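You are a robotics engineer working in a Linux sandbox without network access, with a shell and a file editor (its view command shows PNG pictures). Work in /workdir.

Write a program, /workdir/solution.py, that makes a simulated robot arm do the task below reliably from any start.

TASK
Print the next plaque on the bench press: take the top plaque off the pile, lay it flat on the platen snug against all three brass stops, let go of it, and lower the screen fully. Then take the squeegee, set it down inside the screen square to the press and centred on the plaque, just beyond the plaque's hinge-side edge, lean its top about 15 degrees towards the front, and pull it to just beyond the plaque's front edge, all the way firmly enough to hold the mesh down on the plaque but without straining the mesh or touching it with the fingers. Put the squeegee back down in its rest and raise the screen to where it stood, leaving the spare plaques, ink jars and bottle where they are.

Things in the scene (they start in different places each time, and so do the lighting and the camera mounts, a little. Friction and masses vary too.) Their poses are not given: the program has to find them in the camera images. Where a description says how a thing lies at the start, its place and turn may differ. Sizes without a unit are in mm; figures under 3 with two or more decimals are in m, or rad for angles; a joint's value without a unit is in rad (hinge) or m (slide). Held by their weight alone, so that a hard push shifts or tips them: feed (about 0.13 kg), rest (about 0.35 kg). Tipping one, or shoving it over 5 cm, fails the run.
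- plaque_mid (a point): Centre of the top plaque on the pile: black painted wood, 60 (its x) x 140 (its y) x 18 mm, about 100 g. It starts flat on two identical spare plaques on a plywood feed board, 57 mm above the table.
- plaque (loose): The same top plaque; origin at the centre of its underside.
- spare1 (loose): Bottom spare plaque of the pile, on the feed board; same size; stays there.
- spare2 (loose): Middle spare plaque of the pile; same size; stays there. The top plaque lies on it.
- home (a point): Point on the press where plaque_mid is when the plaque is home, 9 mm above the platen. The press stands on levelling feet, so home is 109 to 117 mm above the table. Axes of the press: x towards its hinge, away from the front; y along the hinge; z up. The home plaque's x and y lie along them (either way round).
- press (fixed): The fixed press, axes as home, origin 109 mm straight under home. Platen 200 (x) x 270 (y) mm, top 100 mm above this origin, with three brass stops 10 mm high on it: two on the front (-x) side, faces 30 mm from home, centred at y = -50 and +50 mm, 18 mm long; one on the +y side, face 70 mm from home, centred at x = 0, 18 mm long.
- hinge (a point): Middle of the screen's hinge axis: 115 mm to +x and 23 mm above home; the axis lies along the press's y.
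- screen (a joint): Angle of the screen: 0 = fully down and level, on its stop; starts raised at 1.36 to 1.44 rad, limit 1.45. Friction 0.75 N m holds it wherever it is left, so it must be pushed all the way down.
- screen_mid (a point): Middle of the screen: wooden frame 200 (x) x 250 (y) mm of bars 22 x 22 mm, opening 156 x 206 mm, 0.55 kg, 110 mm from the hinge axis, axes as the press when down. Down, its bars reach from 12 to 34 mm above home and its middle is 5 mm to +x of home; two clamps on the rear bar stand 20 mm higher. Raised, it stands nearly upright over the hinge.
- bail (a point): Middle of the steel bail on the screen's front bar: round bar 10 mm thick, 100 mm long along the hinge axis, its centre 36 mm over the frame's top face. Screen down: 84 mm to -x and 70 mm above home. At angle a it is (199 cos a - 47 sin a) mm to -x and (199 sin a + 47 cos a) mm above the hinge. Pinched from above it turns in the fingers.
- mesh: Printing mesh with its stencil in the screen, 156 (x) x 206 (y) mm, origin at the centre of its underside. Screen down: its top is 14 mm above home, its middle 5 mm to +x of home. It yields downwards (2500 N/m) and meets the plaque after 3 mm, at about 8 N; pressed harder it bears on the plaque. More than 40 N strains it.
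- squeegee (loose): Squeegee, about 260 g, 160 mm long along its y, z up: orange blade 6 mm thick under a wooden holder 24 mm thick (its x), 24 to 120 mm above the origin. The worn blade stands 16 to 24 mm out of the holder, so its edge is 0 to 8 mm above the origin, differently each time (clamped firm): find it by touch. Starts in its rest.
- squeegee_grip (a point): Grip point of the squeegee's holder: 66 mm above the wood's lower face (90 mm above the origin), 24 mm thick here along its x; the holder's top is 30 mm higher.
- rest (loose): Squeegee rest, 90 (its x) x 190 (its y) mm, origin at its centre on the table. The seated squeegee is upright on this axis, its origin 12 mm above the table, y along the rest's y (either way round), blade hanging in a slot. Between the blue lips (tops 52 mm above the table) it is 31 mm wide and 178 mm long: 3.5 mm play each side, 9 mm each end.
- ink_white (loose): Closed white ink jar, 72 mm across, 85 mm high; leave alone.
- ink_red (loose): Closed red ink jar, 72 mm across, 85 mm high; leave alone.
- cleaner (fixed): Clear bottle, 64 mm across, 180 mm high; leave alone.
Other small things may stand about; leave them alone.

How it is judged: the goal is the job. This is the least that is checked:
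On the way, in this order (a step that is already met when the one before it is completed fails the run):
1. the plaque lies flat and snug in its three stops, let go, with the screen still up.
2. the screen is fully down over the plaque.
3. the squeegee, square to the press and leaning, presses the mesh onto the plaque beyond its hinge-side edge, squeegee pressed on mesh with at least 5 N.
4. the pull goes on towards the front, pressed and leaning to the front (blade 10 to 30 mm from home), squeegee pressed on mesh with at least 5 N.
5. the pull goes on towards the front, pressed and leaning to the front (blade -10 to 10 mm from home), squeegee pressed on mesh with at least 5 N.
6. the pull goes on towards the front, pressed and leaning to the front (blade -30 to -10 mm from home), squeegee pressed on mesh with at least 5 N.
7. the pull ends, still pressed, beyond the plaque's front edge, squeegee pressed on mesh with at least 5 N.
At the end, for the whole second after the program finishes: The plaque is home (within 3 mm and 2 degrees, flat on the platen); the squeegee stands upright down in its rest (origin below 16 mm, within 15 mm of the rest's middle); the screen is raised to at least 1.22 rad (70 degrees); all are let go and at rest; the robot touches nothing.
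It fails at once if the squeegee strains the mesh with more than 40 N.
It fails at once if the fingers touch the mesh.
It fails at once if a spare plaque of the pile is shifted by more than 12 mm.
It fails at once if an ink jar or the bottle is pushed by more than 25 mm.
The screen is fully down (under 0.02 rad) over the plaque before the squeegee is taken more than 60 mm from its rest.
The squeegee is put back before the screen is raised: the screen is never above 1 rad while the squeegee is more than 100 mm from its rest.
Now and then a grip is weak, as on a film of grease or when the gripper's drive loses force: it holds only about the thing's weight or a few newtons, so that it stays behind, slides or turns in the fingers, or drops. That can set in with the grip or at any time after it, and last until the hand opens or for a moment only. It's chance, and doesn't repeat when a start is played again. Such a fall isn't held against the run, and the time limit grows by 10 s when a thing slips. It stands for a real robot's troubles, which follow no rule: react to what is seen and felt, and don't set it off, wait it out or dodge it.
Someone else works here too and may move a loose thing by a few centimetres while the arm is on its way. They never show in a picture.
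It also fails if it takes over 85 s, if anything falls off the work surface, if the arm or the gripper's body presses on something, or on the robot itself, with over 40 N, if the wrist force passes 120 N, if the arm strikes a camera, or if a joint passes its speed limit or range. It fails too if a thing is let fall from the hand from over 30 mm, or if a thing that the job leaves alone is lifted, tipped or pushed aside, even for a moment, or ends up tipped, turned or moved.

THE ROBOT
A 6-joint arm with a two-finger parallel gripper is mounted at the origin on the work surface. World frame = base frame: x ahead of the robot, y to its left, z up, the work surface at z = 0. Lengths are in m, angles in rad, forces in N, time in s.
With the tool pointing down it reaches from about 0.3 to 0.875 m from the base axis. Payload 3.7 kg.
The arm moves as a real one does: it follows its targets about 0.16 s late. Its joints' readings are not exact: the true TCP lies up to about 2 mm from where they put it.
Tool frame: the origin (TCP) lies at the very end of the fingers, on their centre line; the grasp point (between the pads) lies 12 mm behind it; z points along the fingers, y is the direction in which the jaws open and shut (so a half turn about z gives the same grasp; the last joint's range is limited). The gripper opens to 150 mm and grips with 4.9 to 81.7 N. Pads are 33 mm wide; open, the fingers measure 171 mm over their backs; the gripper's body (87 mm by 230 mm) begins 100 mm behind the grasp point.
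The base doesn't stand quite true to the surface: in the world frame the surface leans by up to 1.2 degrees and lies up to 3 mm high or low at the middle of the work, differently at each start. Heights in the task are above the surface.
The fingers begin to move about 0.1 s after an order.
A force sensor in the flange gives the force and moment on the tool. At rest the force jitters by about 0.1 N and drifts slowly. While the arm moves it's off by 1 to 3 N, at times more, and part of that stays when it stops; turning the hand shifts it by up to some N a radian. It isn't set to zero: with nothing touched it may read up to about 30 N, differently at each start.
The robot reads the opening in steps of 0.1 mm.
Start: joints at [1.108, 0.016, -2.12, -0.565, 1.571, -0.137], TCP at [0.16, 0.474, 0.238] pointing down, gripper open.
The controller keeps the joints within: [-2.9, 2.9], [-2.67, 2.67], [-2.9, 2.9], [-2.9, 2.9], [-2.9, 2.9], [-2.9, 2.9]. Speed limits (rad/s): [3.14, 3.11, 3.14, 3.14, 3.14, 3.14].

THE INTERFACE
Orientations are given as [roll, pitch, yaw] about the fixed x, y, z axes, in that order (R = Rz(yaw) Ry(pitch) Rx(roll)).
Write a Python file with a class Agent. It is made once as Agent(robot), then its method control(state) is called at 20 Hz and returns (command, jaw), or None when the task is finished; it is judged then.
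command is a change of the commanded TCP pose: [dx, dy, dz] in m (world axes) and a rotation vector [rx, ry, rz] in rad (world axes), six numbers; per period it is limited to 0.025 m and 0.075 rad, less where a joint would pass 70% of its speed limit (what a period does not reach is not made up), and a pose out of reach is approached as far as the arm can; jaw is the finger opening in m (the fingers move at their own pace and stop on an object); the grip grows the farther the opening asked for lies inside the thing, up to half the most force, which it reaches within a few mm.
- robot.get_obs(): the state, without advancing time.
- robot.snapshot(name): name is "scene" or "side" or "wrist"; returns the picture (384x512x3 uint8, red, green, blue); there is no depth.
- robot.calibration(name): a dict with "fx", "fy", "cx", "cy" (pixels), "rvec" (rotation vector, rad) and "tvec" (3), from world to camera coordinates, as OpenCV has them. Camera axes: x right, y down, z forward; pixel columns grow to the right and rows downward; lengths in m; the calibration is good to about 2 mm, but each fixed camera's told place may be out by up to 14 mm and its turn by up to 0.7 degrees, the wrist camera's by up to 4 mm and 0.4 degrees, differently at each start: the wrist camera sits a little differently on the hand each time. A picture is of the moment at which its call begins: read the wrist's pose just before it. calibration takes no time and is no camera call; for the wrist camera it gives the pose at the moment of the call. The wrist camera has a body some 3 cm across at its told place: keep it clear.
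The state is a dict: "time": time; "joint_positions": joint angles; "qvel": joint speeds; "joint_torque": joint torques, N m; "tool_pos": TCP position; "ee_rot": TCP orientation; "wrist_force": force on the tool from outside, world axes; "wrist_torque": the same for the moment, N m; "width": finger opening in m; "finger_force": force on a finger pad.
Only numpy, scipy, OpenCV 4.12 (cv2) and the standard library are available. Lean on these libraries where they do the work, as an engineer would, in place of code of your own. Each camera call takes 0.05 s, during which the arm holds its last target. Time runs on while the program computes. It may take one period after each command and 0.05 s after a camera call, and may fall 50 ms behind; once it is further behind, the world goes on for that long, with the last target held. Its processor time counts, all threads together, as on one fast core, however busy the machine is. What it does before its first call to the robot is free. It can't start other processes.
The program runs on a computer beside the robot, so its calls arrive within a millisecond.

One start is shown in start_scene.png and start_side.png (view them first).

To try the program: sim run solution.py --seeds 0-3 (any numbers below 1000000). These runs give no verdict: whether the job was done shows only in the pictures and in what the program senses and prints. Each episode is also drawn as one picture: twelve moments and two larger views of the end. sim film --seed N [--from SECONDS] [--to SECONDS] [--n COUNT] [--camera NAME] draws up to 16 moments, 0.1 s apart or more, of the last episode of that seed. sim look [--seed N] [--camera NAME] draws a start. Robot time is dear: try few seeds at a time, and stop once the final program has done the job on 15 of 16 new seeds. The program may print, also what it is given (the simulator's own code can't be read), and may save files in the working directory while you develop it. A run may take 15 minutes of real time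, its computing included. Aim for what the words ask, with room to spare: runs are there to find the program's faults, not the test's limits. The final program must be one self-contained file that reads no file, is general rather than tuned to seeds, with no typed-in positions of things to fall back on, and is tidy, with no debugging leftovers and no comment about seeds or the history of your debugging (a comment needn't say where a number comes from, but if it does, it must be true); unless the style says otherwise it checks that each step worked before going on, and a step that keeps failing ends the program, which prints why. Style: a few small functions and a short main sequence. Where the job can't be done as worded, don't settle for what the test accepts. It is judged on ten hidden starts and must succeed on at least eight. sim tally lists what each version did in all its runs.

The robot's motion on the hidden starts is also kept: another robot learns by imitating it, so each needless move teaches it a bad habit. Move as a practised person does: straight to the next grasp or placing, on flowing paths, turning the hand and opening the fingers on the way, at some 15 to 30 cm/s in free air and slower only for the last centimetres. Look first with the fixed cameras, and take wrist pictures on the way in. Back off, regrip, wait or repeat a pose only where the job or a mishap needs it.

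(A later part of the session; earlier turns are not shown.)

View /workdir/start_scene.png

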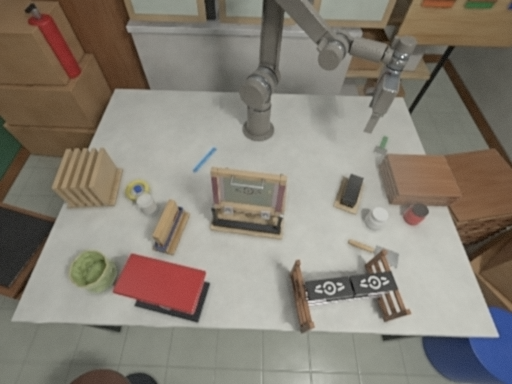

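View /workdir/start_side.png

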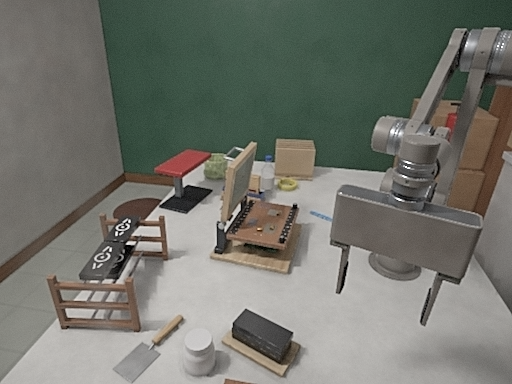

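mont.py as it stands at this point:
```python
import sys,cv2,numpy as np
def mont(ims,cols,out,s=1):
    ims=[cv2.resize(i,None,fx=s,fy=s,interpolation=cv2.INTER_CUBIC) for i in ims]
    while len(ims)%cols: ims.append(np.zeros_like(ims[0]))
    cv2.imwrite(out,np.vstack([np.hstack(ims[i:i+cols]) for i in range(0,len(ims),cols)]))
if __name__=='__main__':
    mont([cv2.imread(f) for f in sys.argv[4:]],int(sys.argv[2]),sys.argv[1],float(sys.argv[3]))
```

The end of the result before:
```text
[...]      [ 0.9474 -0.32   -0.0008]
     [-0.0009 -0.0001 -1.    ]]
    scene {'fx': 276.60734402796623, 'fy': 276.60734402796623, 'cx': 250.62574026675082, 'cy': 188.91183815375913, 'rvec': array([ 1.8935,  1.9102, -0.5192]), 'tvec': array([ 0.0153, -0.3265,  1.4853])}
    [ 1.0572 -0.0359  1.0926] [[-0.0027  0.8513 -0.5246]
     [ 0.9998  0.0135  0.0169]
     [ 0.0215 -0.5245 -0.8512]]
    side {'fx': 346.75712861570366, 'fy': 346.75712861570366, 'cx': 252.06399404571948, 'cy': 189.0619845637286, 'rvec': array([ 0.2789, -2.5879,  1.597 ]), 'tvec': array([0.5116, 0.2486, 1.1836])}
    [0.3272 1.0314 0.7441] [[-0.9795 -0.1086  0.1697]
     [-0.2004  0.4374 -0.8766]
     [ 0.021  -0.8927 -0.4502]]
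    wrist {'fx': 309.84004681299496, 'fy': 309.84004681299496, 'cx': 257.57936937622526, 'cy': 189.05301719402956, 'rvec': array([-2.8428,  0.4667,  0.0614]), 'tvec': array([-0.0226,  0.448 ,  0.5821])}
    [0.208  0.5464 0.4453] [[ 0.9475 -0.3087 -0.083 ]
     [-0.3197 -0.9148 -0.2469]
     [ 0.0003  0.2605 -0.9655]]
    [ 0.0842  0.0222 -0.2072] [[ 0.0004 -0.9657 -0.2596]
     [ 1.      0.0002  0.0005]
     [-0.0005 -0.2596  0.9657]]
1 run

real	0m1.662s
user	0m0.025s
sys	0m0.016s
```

```bash
cd /workdir; cat > p1.py <<'E'
import numpy as np,pickle,time
class Agent:
    def __init__(s,r): s.r=r
    def control(s,st):
        d={'st':st}
        for n in ('scene','side','wrist'):
            d[n]=(s.r.calibration(n),s.r.snapshot(n))
        f='d/s_%d.pkl'%int(d['scene'][0]['fx']*1e6)
        pickle.dump(d,open(f,'wb')); print(f)
E
sim run p1.py --seeds 0-15 > o.txt; python3 - <<'E'
import re,os
t=open('/workdir/o.txt').read()
for s,f in re.findall(r'seed (\d+):.*?(d/s_\d+.pkl)',t,re.S): os.rename('/workdir/'+f,f'/workdir/d/start{s}.pkl')
E
ls d pics; python3 - <<'E'
import pickle,cv2,numpy as np
from mont import mont
from scipy.spatial.transform import Rotation as R
np.set_printoptions(precision=4,suppress=True)
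D=[pickle.load(open(f'd/start{i}.pkl','rb')) for i in range(16)]
mont([d['scene'][1][90:330,70:460,::-1] for d in D],4,'m1.png',1.25)
mont([d['side'][1][120:384,90:400,::-1] for d in D],4,'m2.png',1.5)
mont([d['wrist'][1][170:340,:,::-1] for d in D[:8]],2,'m3.png',1.9)
for d in D:
    c=d['wrist'][0];st=d['st'];Rt=R.from_euler('xyz',st['ee_rot']).as_matrix()
    Rc=cv2.Rodrigues(np.array(c['rvec']))[0]; p=-Rc.T@np.array(c['tvec'])
    print(Rt.T@(p-st['tool_pos']),R.from_matrix(Rt.T@Rc.T).as_euler('xyz',degrees=True),np.array([c[k] for k in('fx','cx','cy')]))
E
```

View /workdir/m1.png

View /workdir/m2.png

View /workdir/m3.png

```text
d:
start0.pkl

pics:
look_1.png
look_10.png
look_11.png
look_12.png
look_13.png
look_2.png
look_3.png
look_4.png
look_5.png
look_6.png
look_7.png
look_8.png
look_9.png
Traceback (most recent call last):
  File "<stdin>", line 3, in <module>
FileNotFoundError: [Errno 2] No such file or directory: '/workdir/d/s_276607344.pkl' -> '/workdir/d/start1.pkl'
Traceback (most recent call last):
  File "<stdin>", line 5, in <module>
FileNotFoundError: [Errno 2] No such file or directory: 'd/start1.pkl'
```

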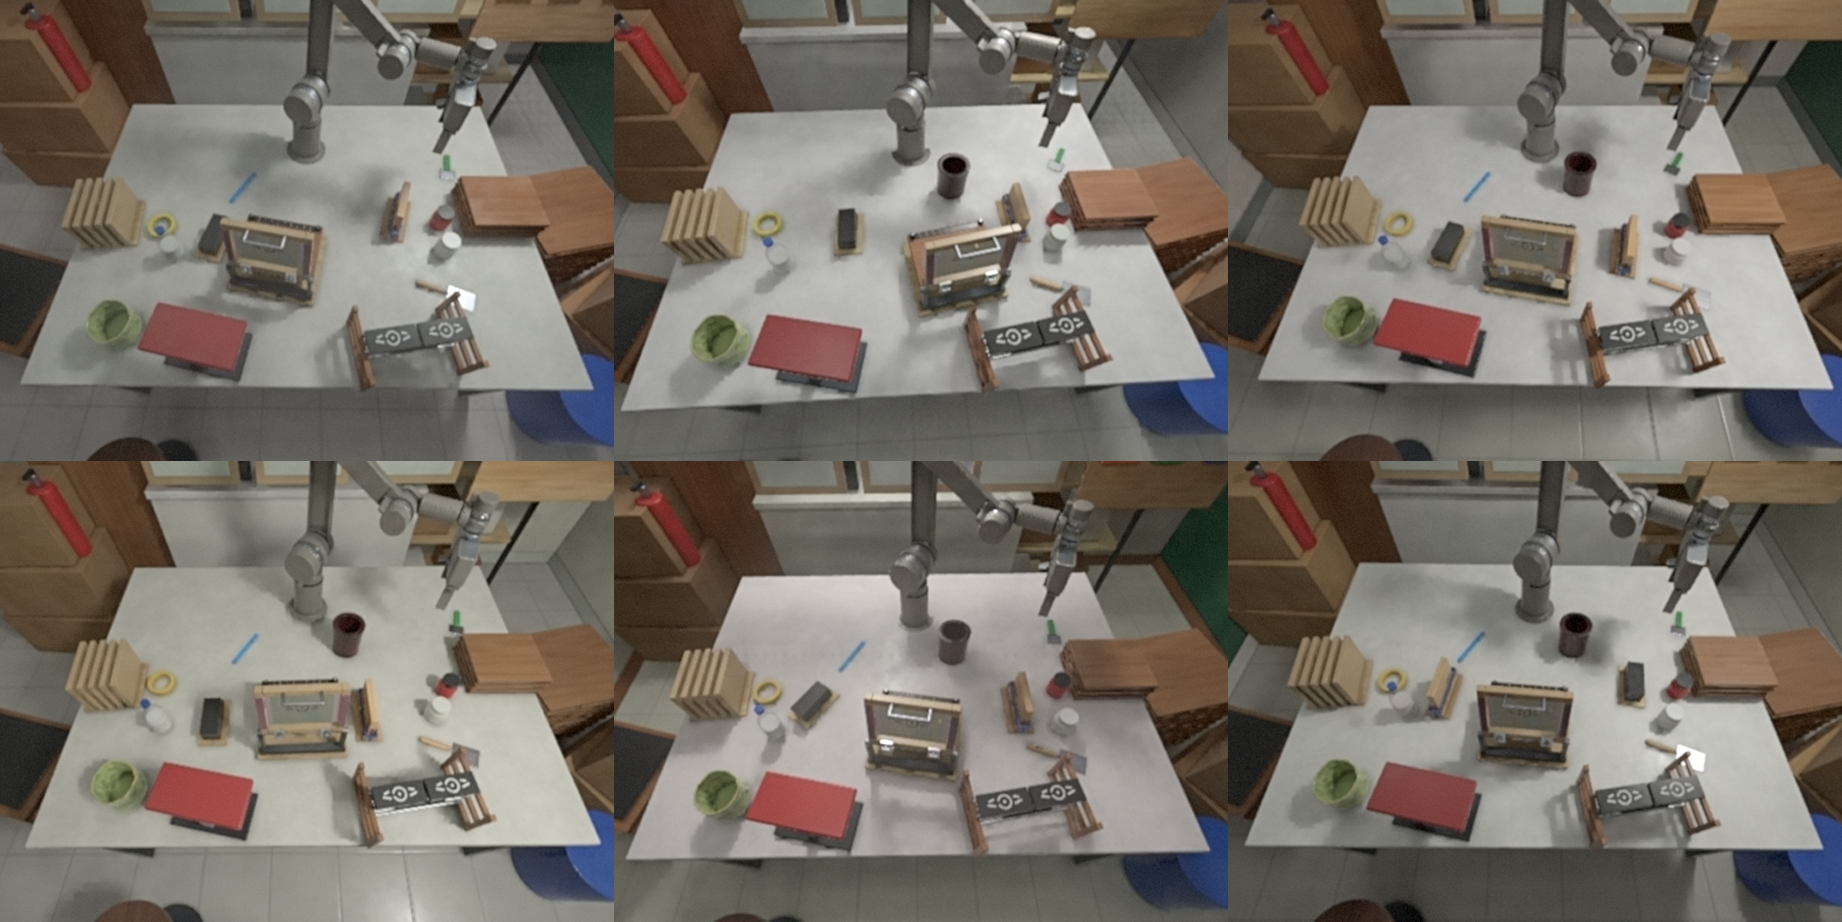

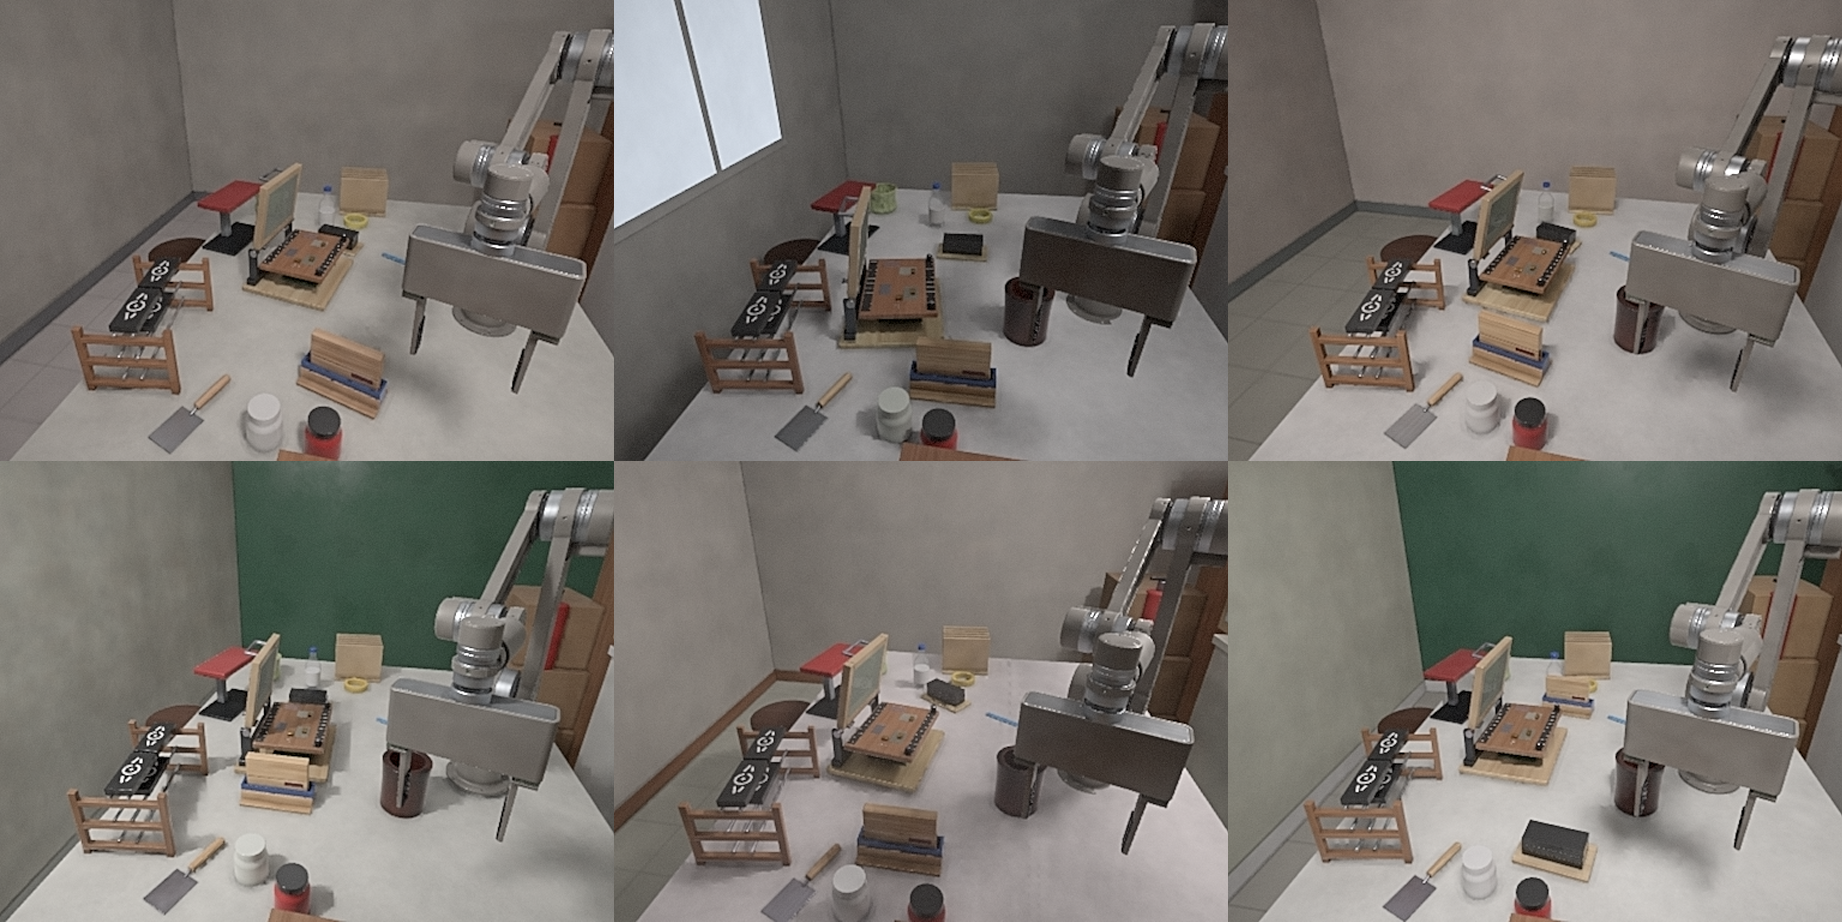

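```text
The path /workdir/m3.png does not exist. Please provide a valid path.
```

```bash
cd /workdir; sed -i "s/d\['scene'\]\[0\]\['fx'\]/d['scene'][0]['tvec'][2]/" p1.py
sim run p1.py --seeds 0-15 > o.txt; python3 - <<'E'
import re,os
t=open('/workdir/o.txt').read()
for s,f in re.findall(r'seed (\d+):.*?(d/s_\d+.pkl)',t,re.S): os.rename('/workdir/'+f,f'/workdir/d/start{s}.pkl')
E
python3 - <<'E'
import pickle,cv2,numpy as np
from mont import mont
from scipy.spatial.transform import Rotation as R
np.set_printoptions(precision=4,suppress=True)
D=[pickle.load(open(f'd/start{i}.pkl','rb')) for i in range(16)]
mont([d['scene'][1][90:330,70:460,::-1] for d in D],4,'m1.png',1.25)
mont([d['side'][1][120:384,90:400,::-1] for d in D],4,'m2.png',1.5)
mont([d['wrist'][1][170:340,:,::-1] for d in D[:8]],2,'m3.png',1.9)
for d in D:
    c=d['wrist'][0];st=d['st'];Rt=R.from_euler('xyz',st['ee_rot']).as_matrix()
    Rc=cv2.Rodrigues(np.array(c['rvec']))[0]; p=-Rc.T@np.array(c['tvec'])
    print(Rt.T@(p-st['tool_pos']),R.from_matrix(Rt.T@Rc.T).as_euler('xyz',degrees=True),np.array([c[k] for k in('fx','cx','cy')]))
E
```

View /workdir/m1.png

View /workdir/m2.png

View /workdir/m3.png

```text
[ 0.0842  0.0222 -0.2072] [-15.0473   0.0265  89.9798] [309.84   257.5794 189.053 ]
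[ 0.0842  0.0222 -0.2074] [-15.0364   0.0284  89.9779] [309.84   257.5794 189.053 ]
[ 0.0842  0.0223 -0.2073] [-15.0459   0.0258  89.9785] [309.84   257.5794 189.053 ]
[ 0.0842  0.0223 -0.2073] [-15.0449   0.0288  89.979 ] [309.84   257.5794 189.053 ]
[ 0.0842  0.0223 -0.2073] [-15.045    0.0274  89.9789] [309.84   257.5794 189.053 ]
[ 0.0842  0.0223 -0.2073] [-15.0407   0.0282  89.9806] [309.84   257.5794 189.053 ]
[ 0.0842  0.0222 -0.2072] [-15.0466   0.0253  89.9759] [309.84   257.5794 189.053 ]
[ 0.0842  0.0222 -0.2073] [-15.0399   0.0281  89.9789] [309.84   257.5794 189.053 ]
[ 0.0842  0.0223 -0.2074] [-15.0337   0.0298  89.9769] [309.84   257.5794 189.053 ]
[ 0.0842  0.0223 -0.2073] [-15.0365   0.0267  89.9792] [309.84   257.5794 189.053 ]
[ 0.0842  0.0222 -0.2074] [-15.0349   0.0292  89.9795] [309.84   257.5794 189.053 ]
[ 0.0842  0.0223 -0.2073] [-15.0474   0.0274  89.9783] [309.84   257.5794 189.053 ]
[ 0.0842  0.0223 -0.2073] [-15.045    0.0279  89.9792] [309.84   257.5794 189.053 ]
[ 0.0842  0.0223 -0.2073] [-15.037    0.0283  89.9795] [309.84   257.5794 189.053 ]
[ 0.0842  0.0222 -0.2074] [-15.0337   0.0321  89.9769] [309.84   257.5794 189.053 ]
[ 0.0842  0.0222 -0.2073] [-15.0367   0.028   89.9768] [309.84   257.5794 189.053 ]
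```

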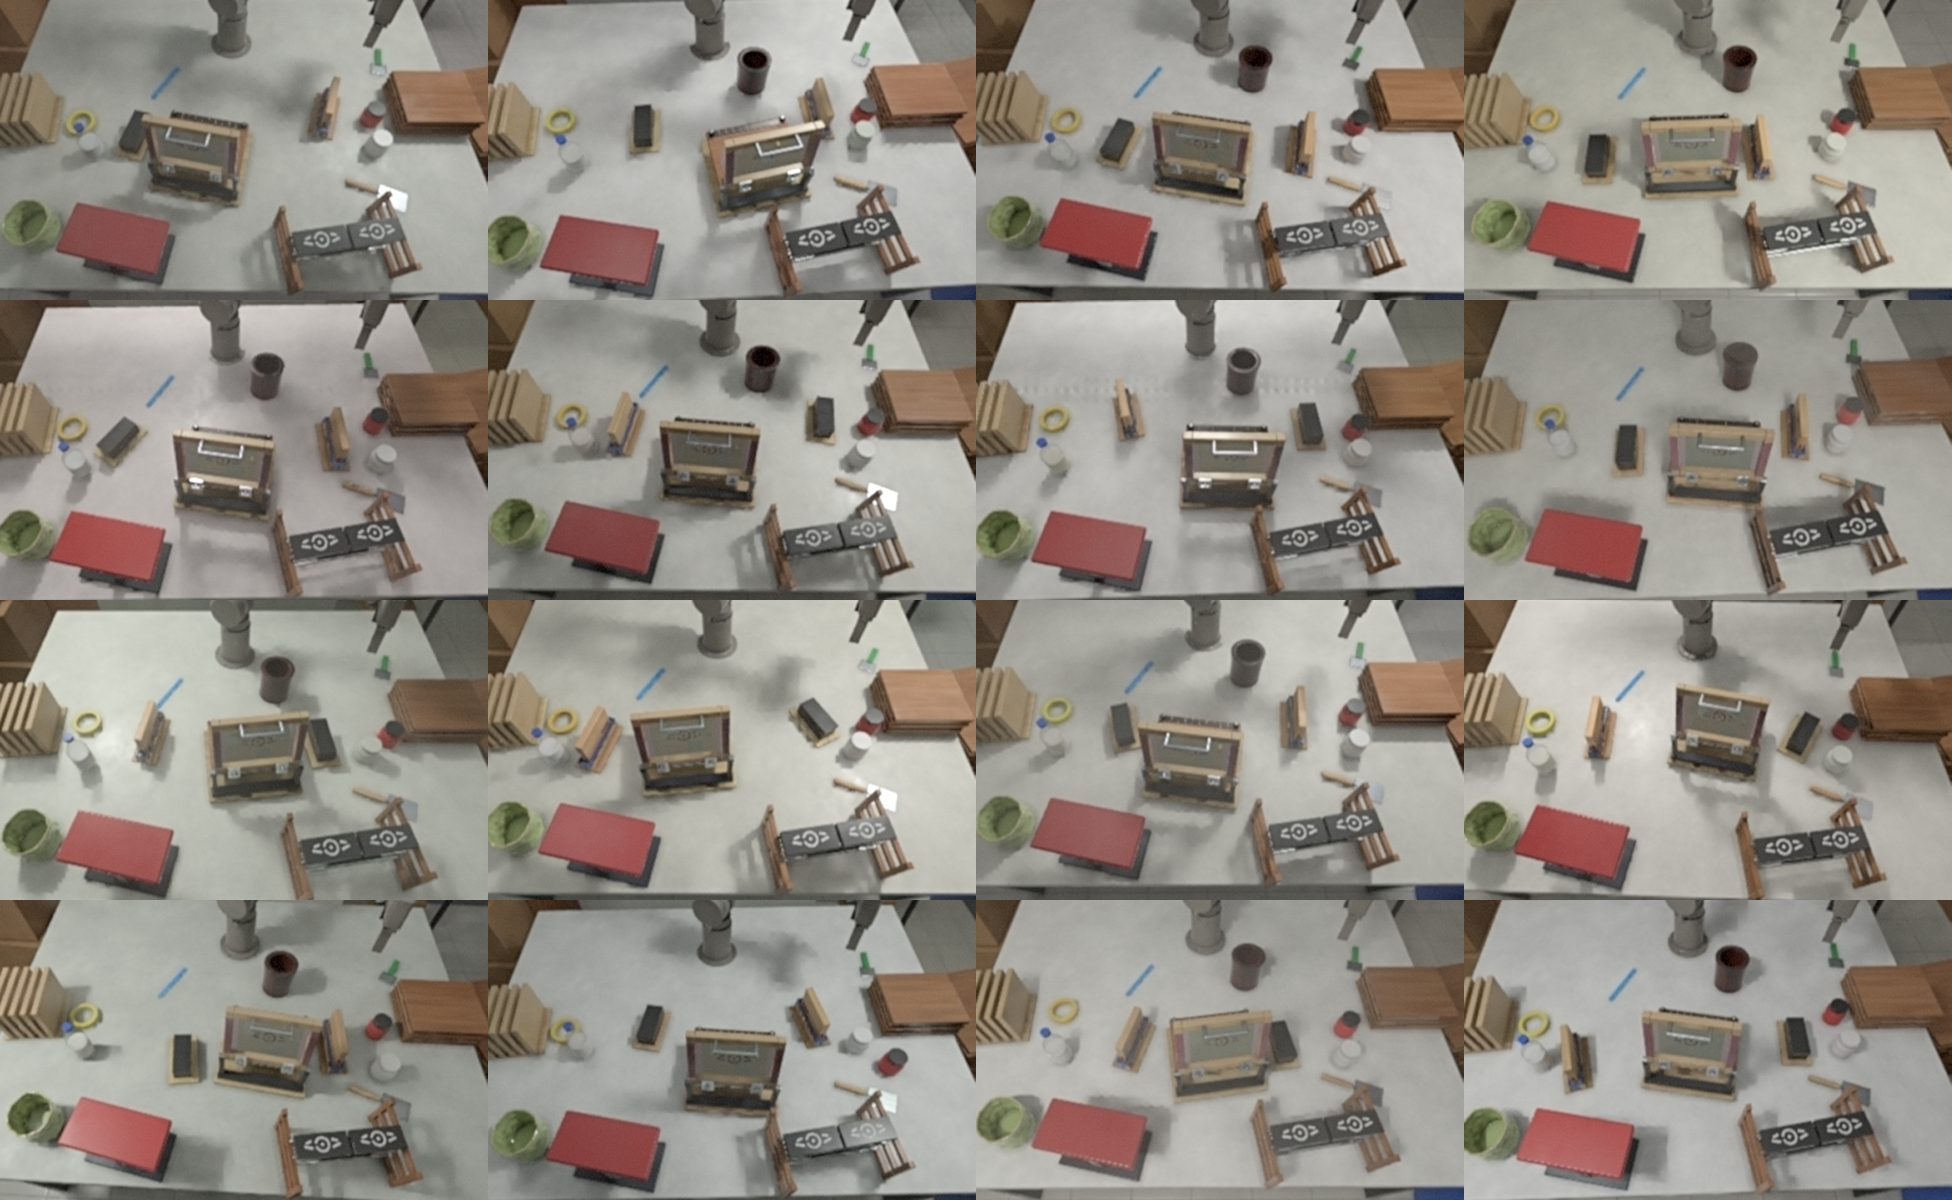

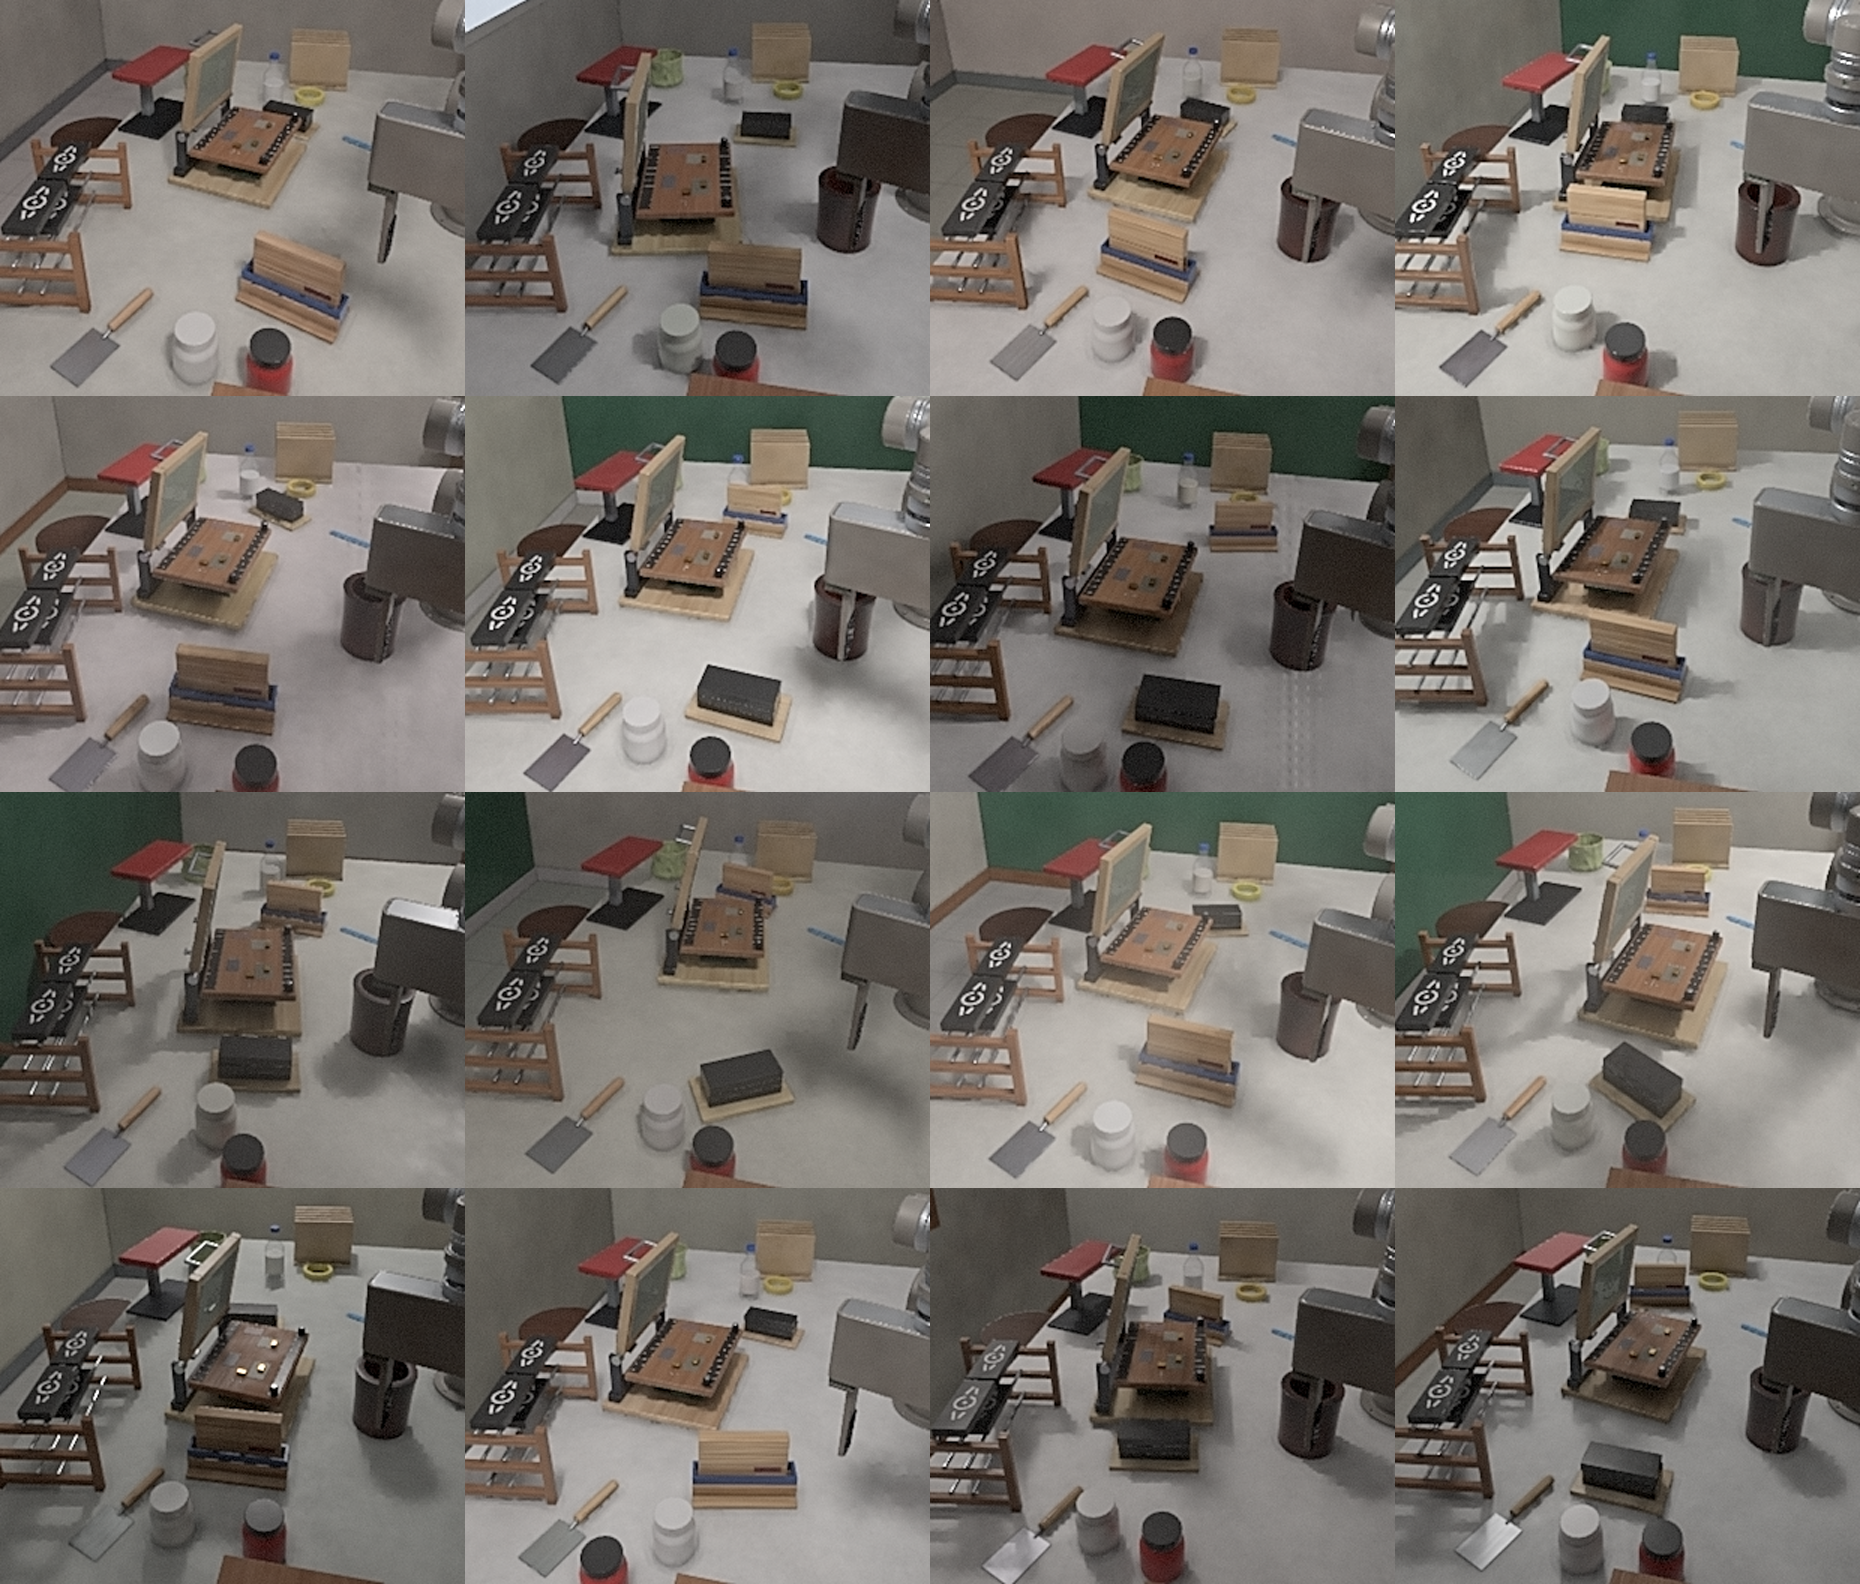

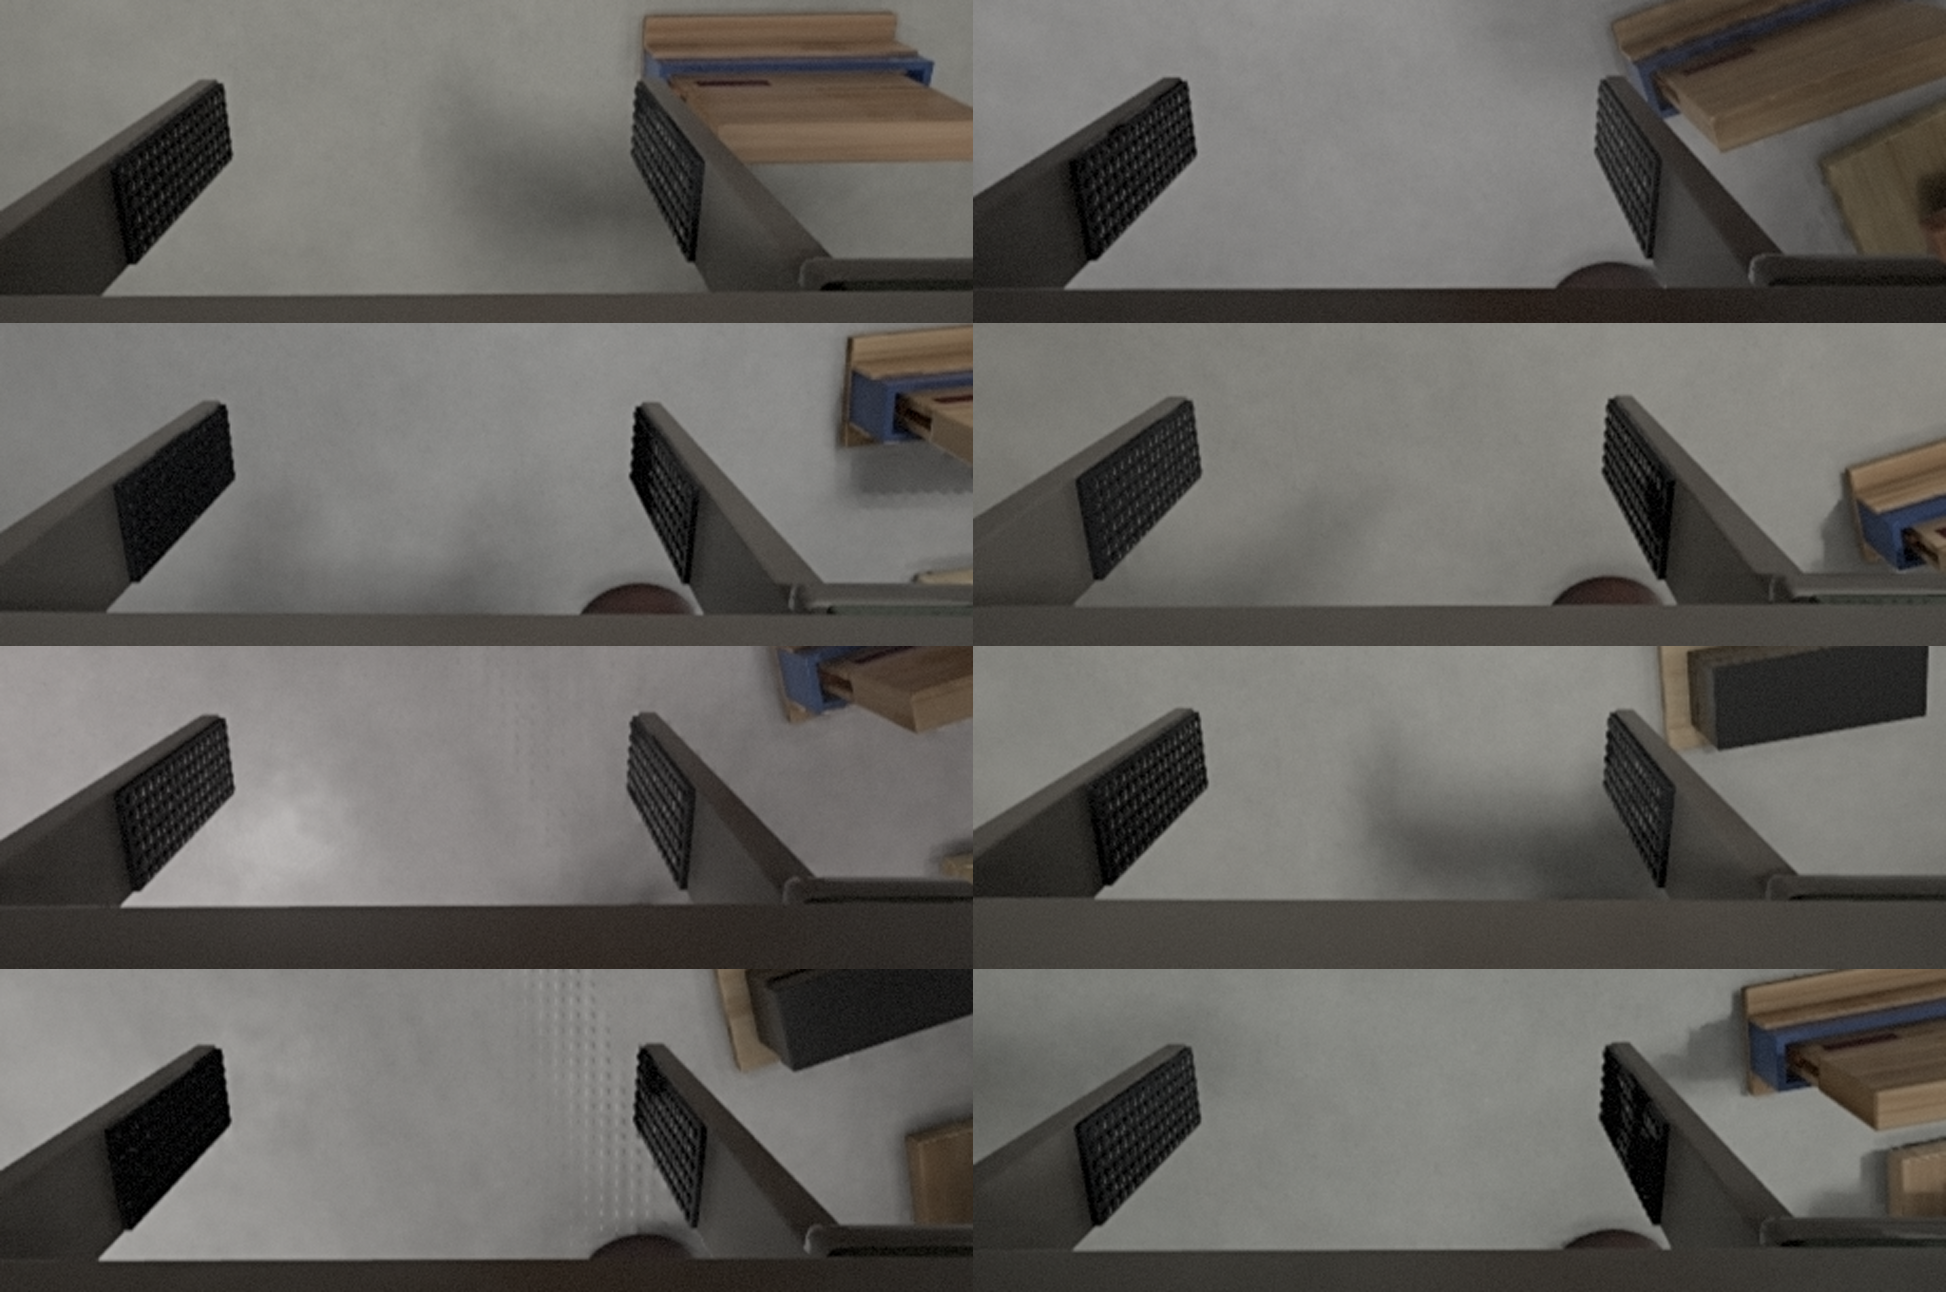

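```bash
cd /workdir; cat > tools.py <<'E'
import pickle,cv2,numpy as np
from mont import mont
from scipy.spatial.transform import Rotation as R
np.set_printoptions(precision=4,suppress=True,linewidth=170)
def load(f): return pickle.load(open(f,'rb'))
def proj(c,P):
    q=np.asarray(P)@cv2.Rodrigues(np.array(c['rvec']))[0].T+c['tvec']
    return q[...,:2]/q[...,2:]*c['fx']+[c['cx'],c['cy']]
def top(c,im,z,x0,x1,y0,y1,res,grid=.1):
    X,Y=np.meshgrid(np.arange(x0,x1,res),np.arange(y0,y1,res),indexing='ij')
    uv=proj(c,np.stack([X,Y,X*0+z],-1)).astype('f4')
    o=cv2.remap(im[...,::-1],uv,None,cv2.INTER_CUBIC)
    for x in np.arange(np.ceil(x0/grid)*grid,x1,grid):
        for y in np.arange(np.ceil(y0/grid)*grid,y1,grid):
            p=(int(round((y-y0)/res)),int(round((x-x0)/res)));cv2.circle(o,p,2,(0,255,0),-1);cv2.putText(o,'%.1f,%.1f'%(x,y),p,0,.35,(255,0,0))
    return o
E
python3 - <<'E'
from tools import *
o=[]
for s in (8,2):
    d=load(f'd/start{s}.pkl')
    o+=[top(*d['scene'],.06,.2,.8,-.6,.6,.0013),top(*d['side'],.104,.2,.8,-.6,.6,.0013)]
mont(o,2,'m1.png')
E
```

View /workdir/m1.png

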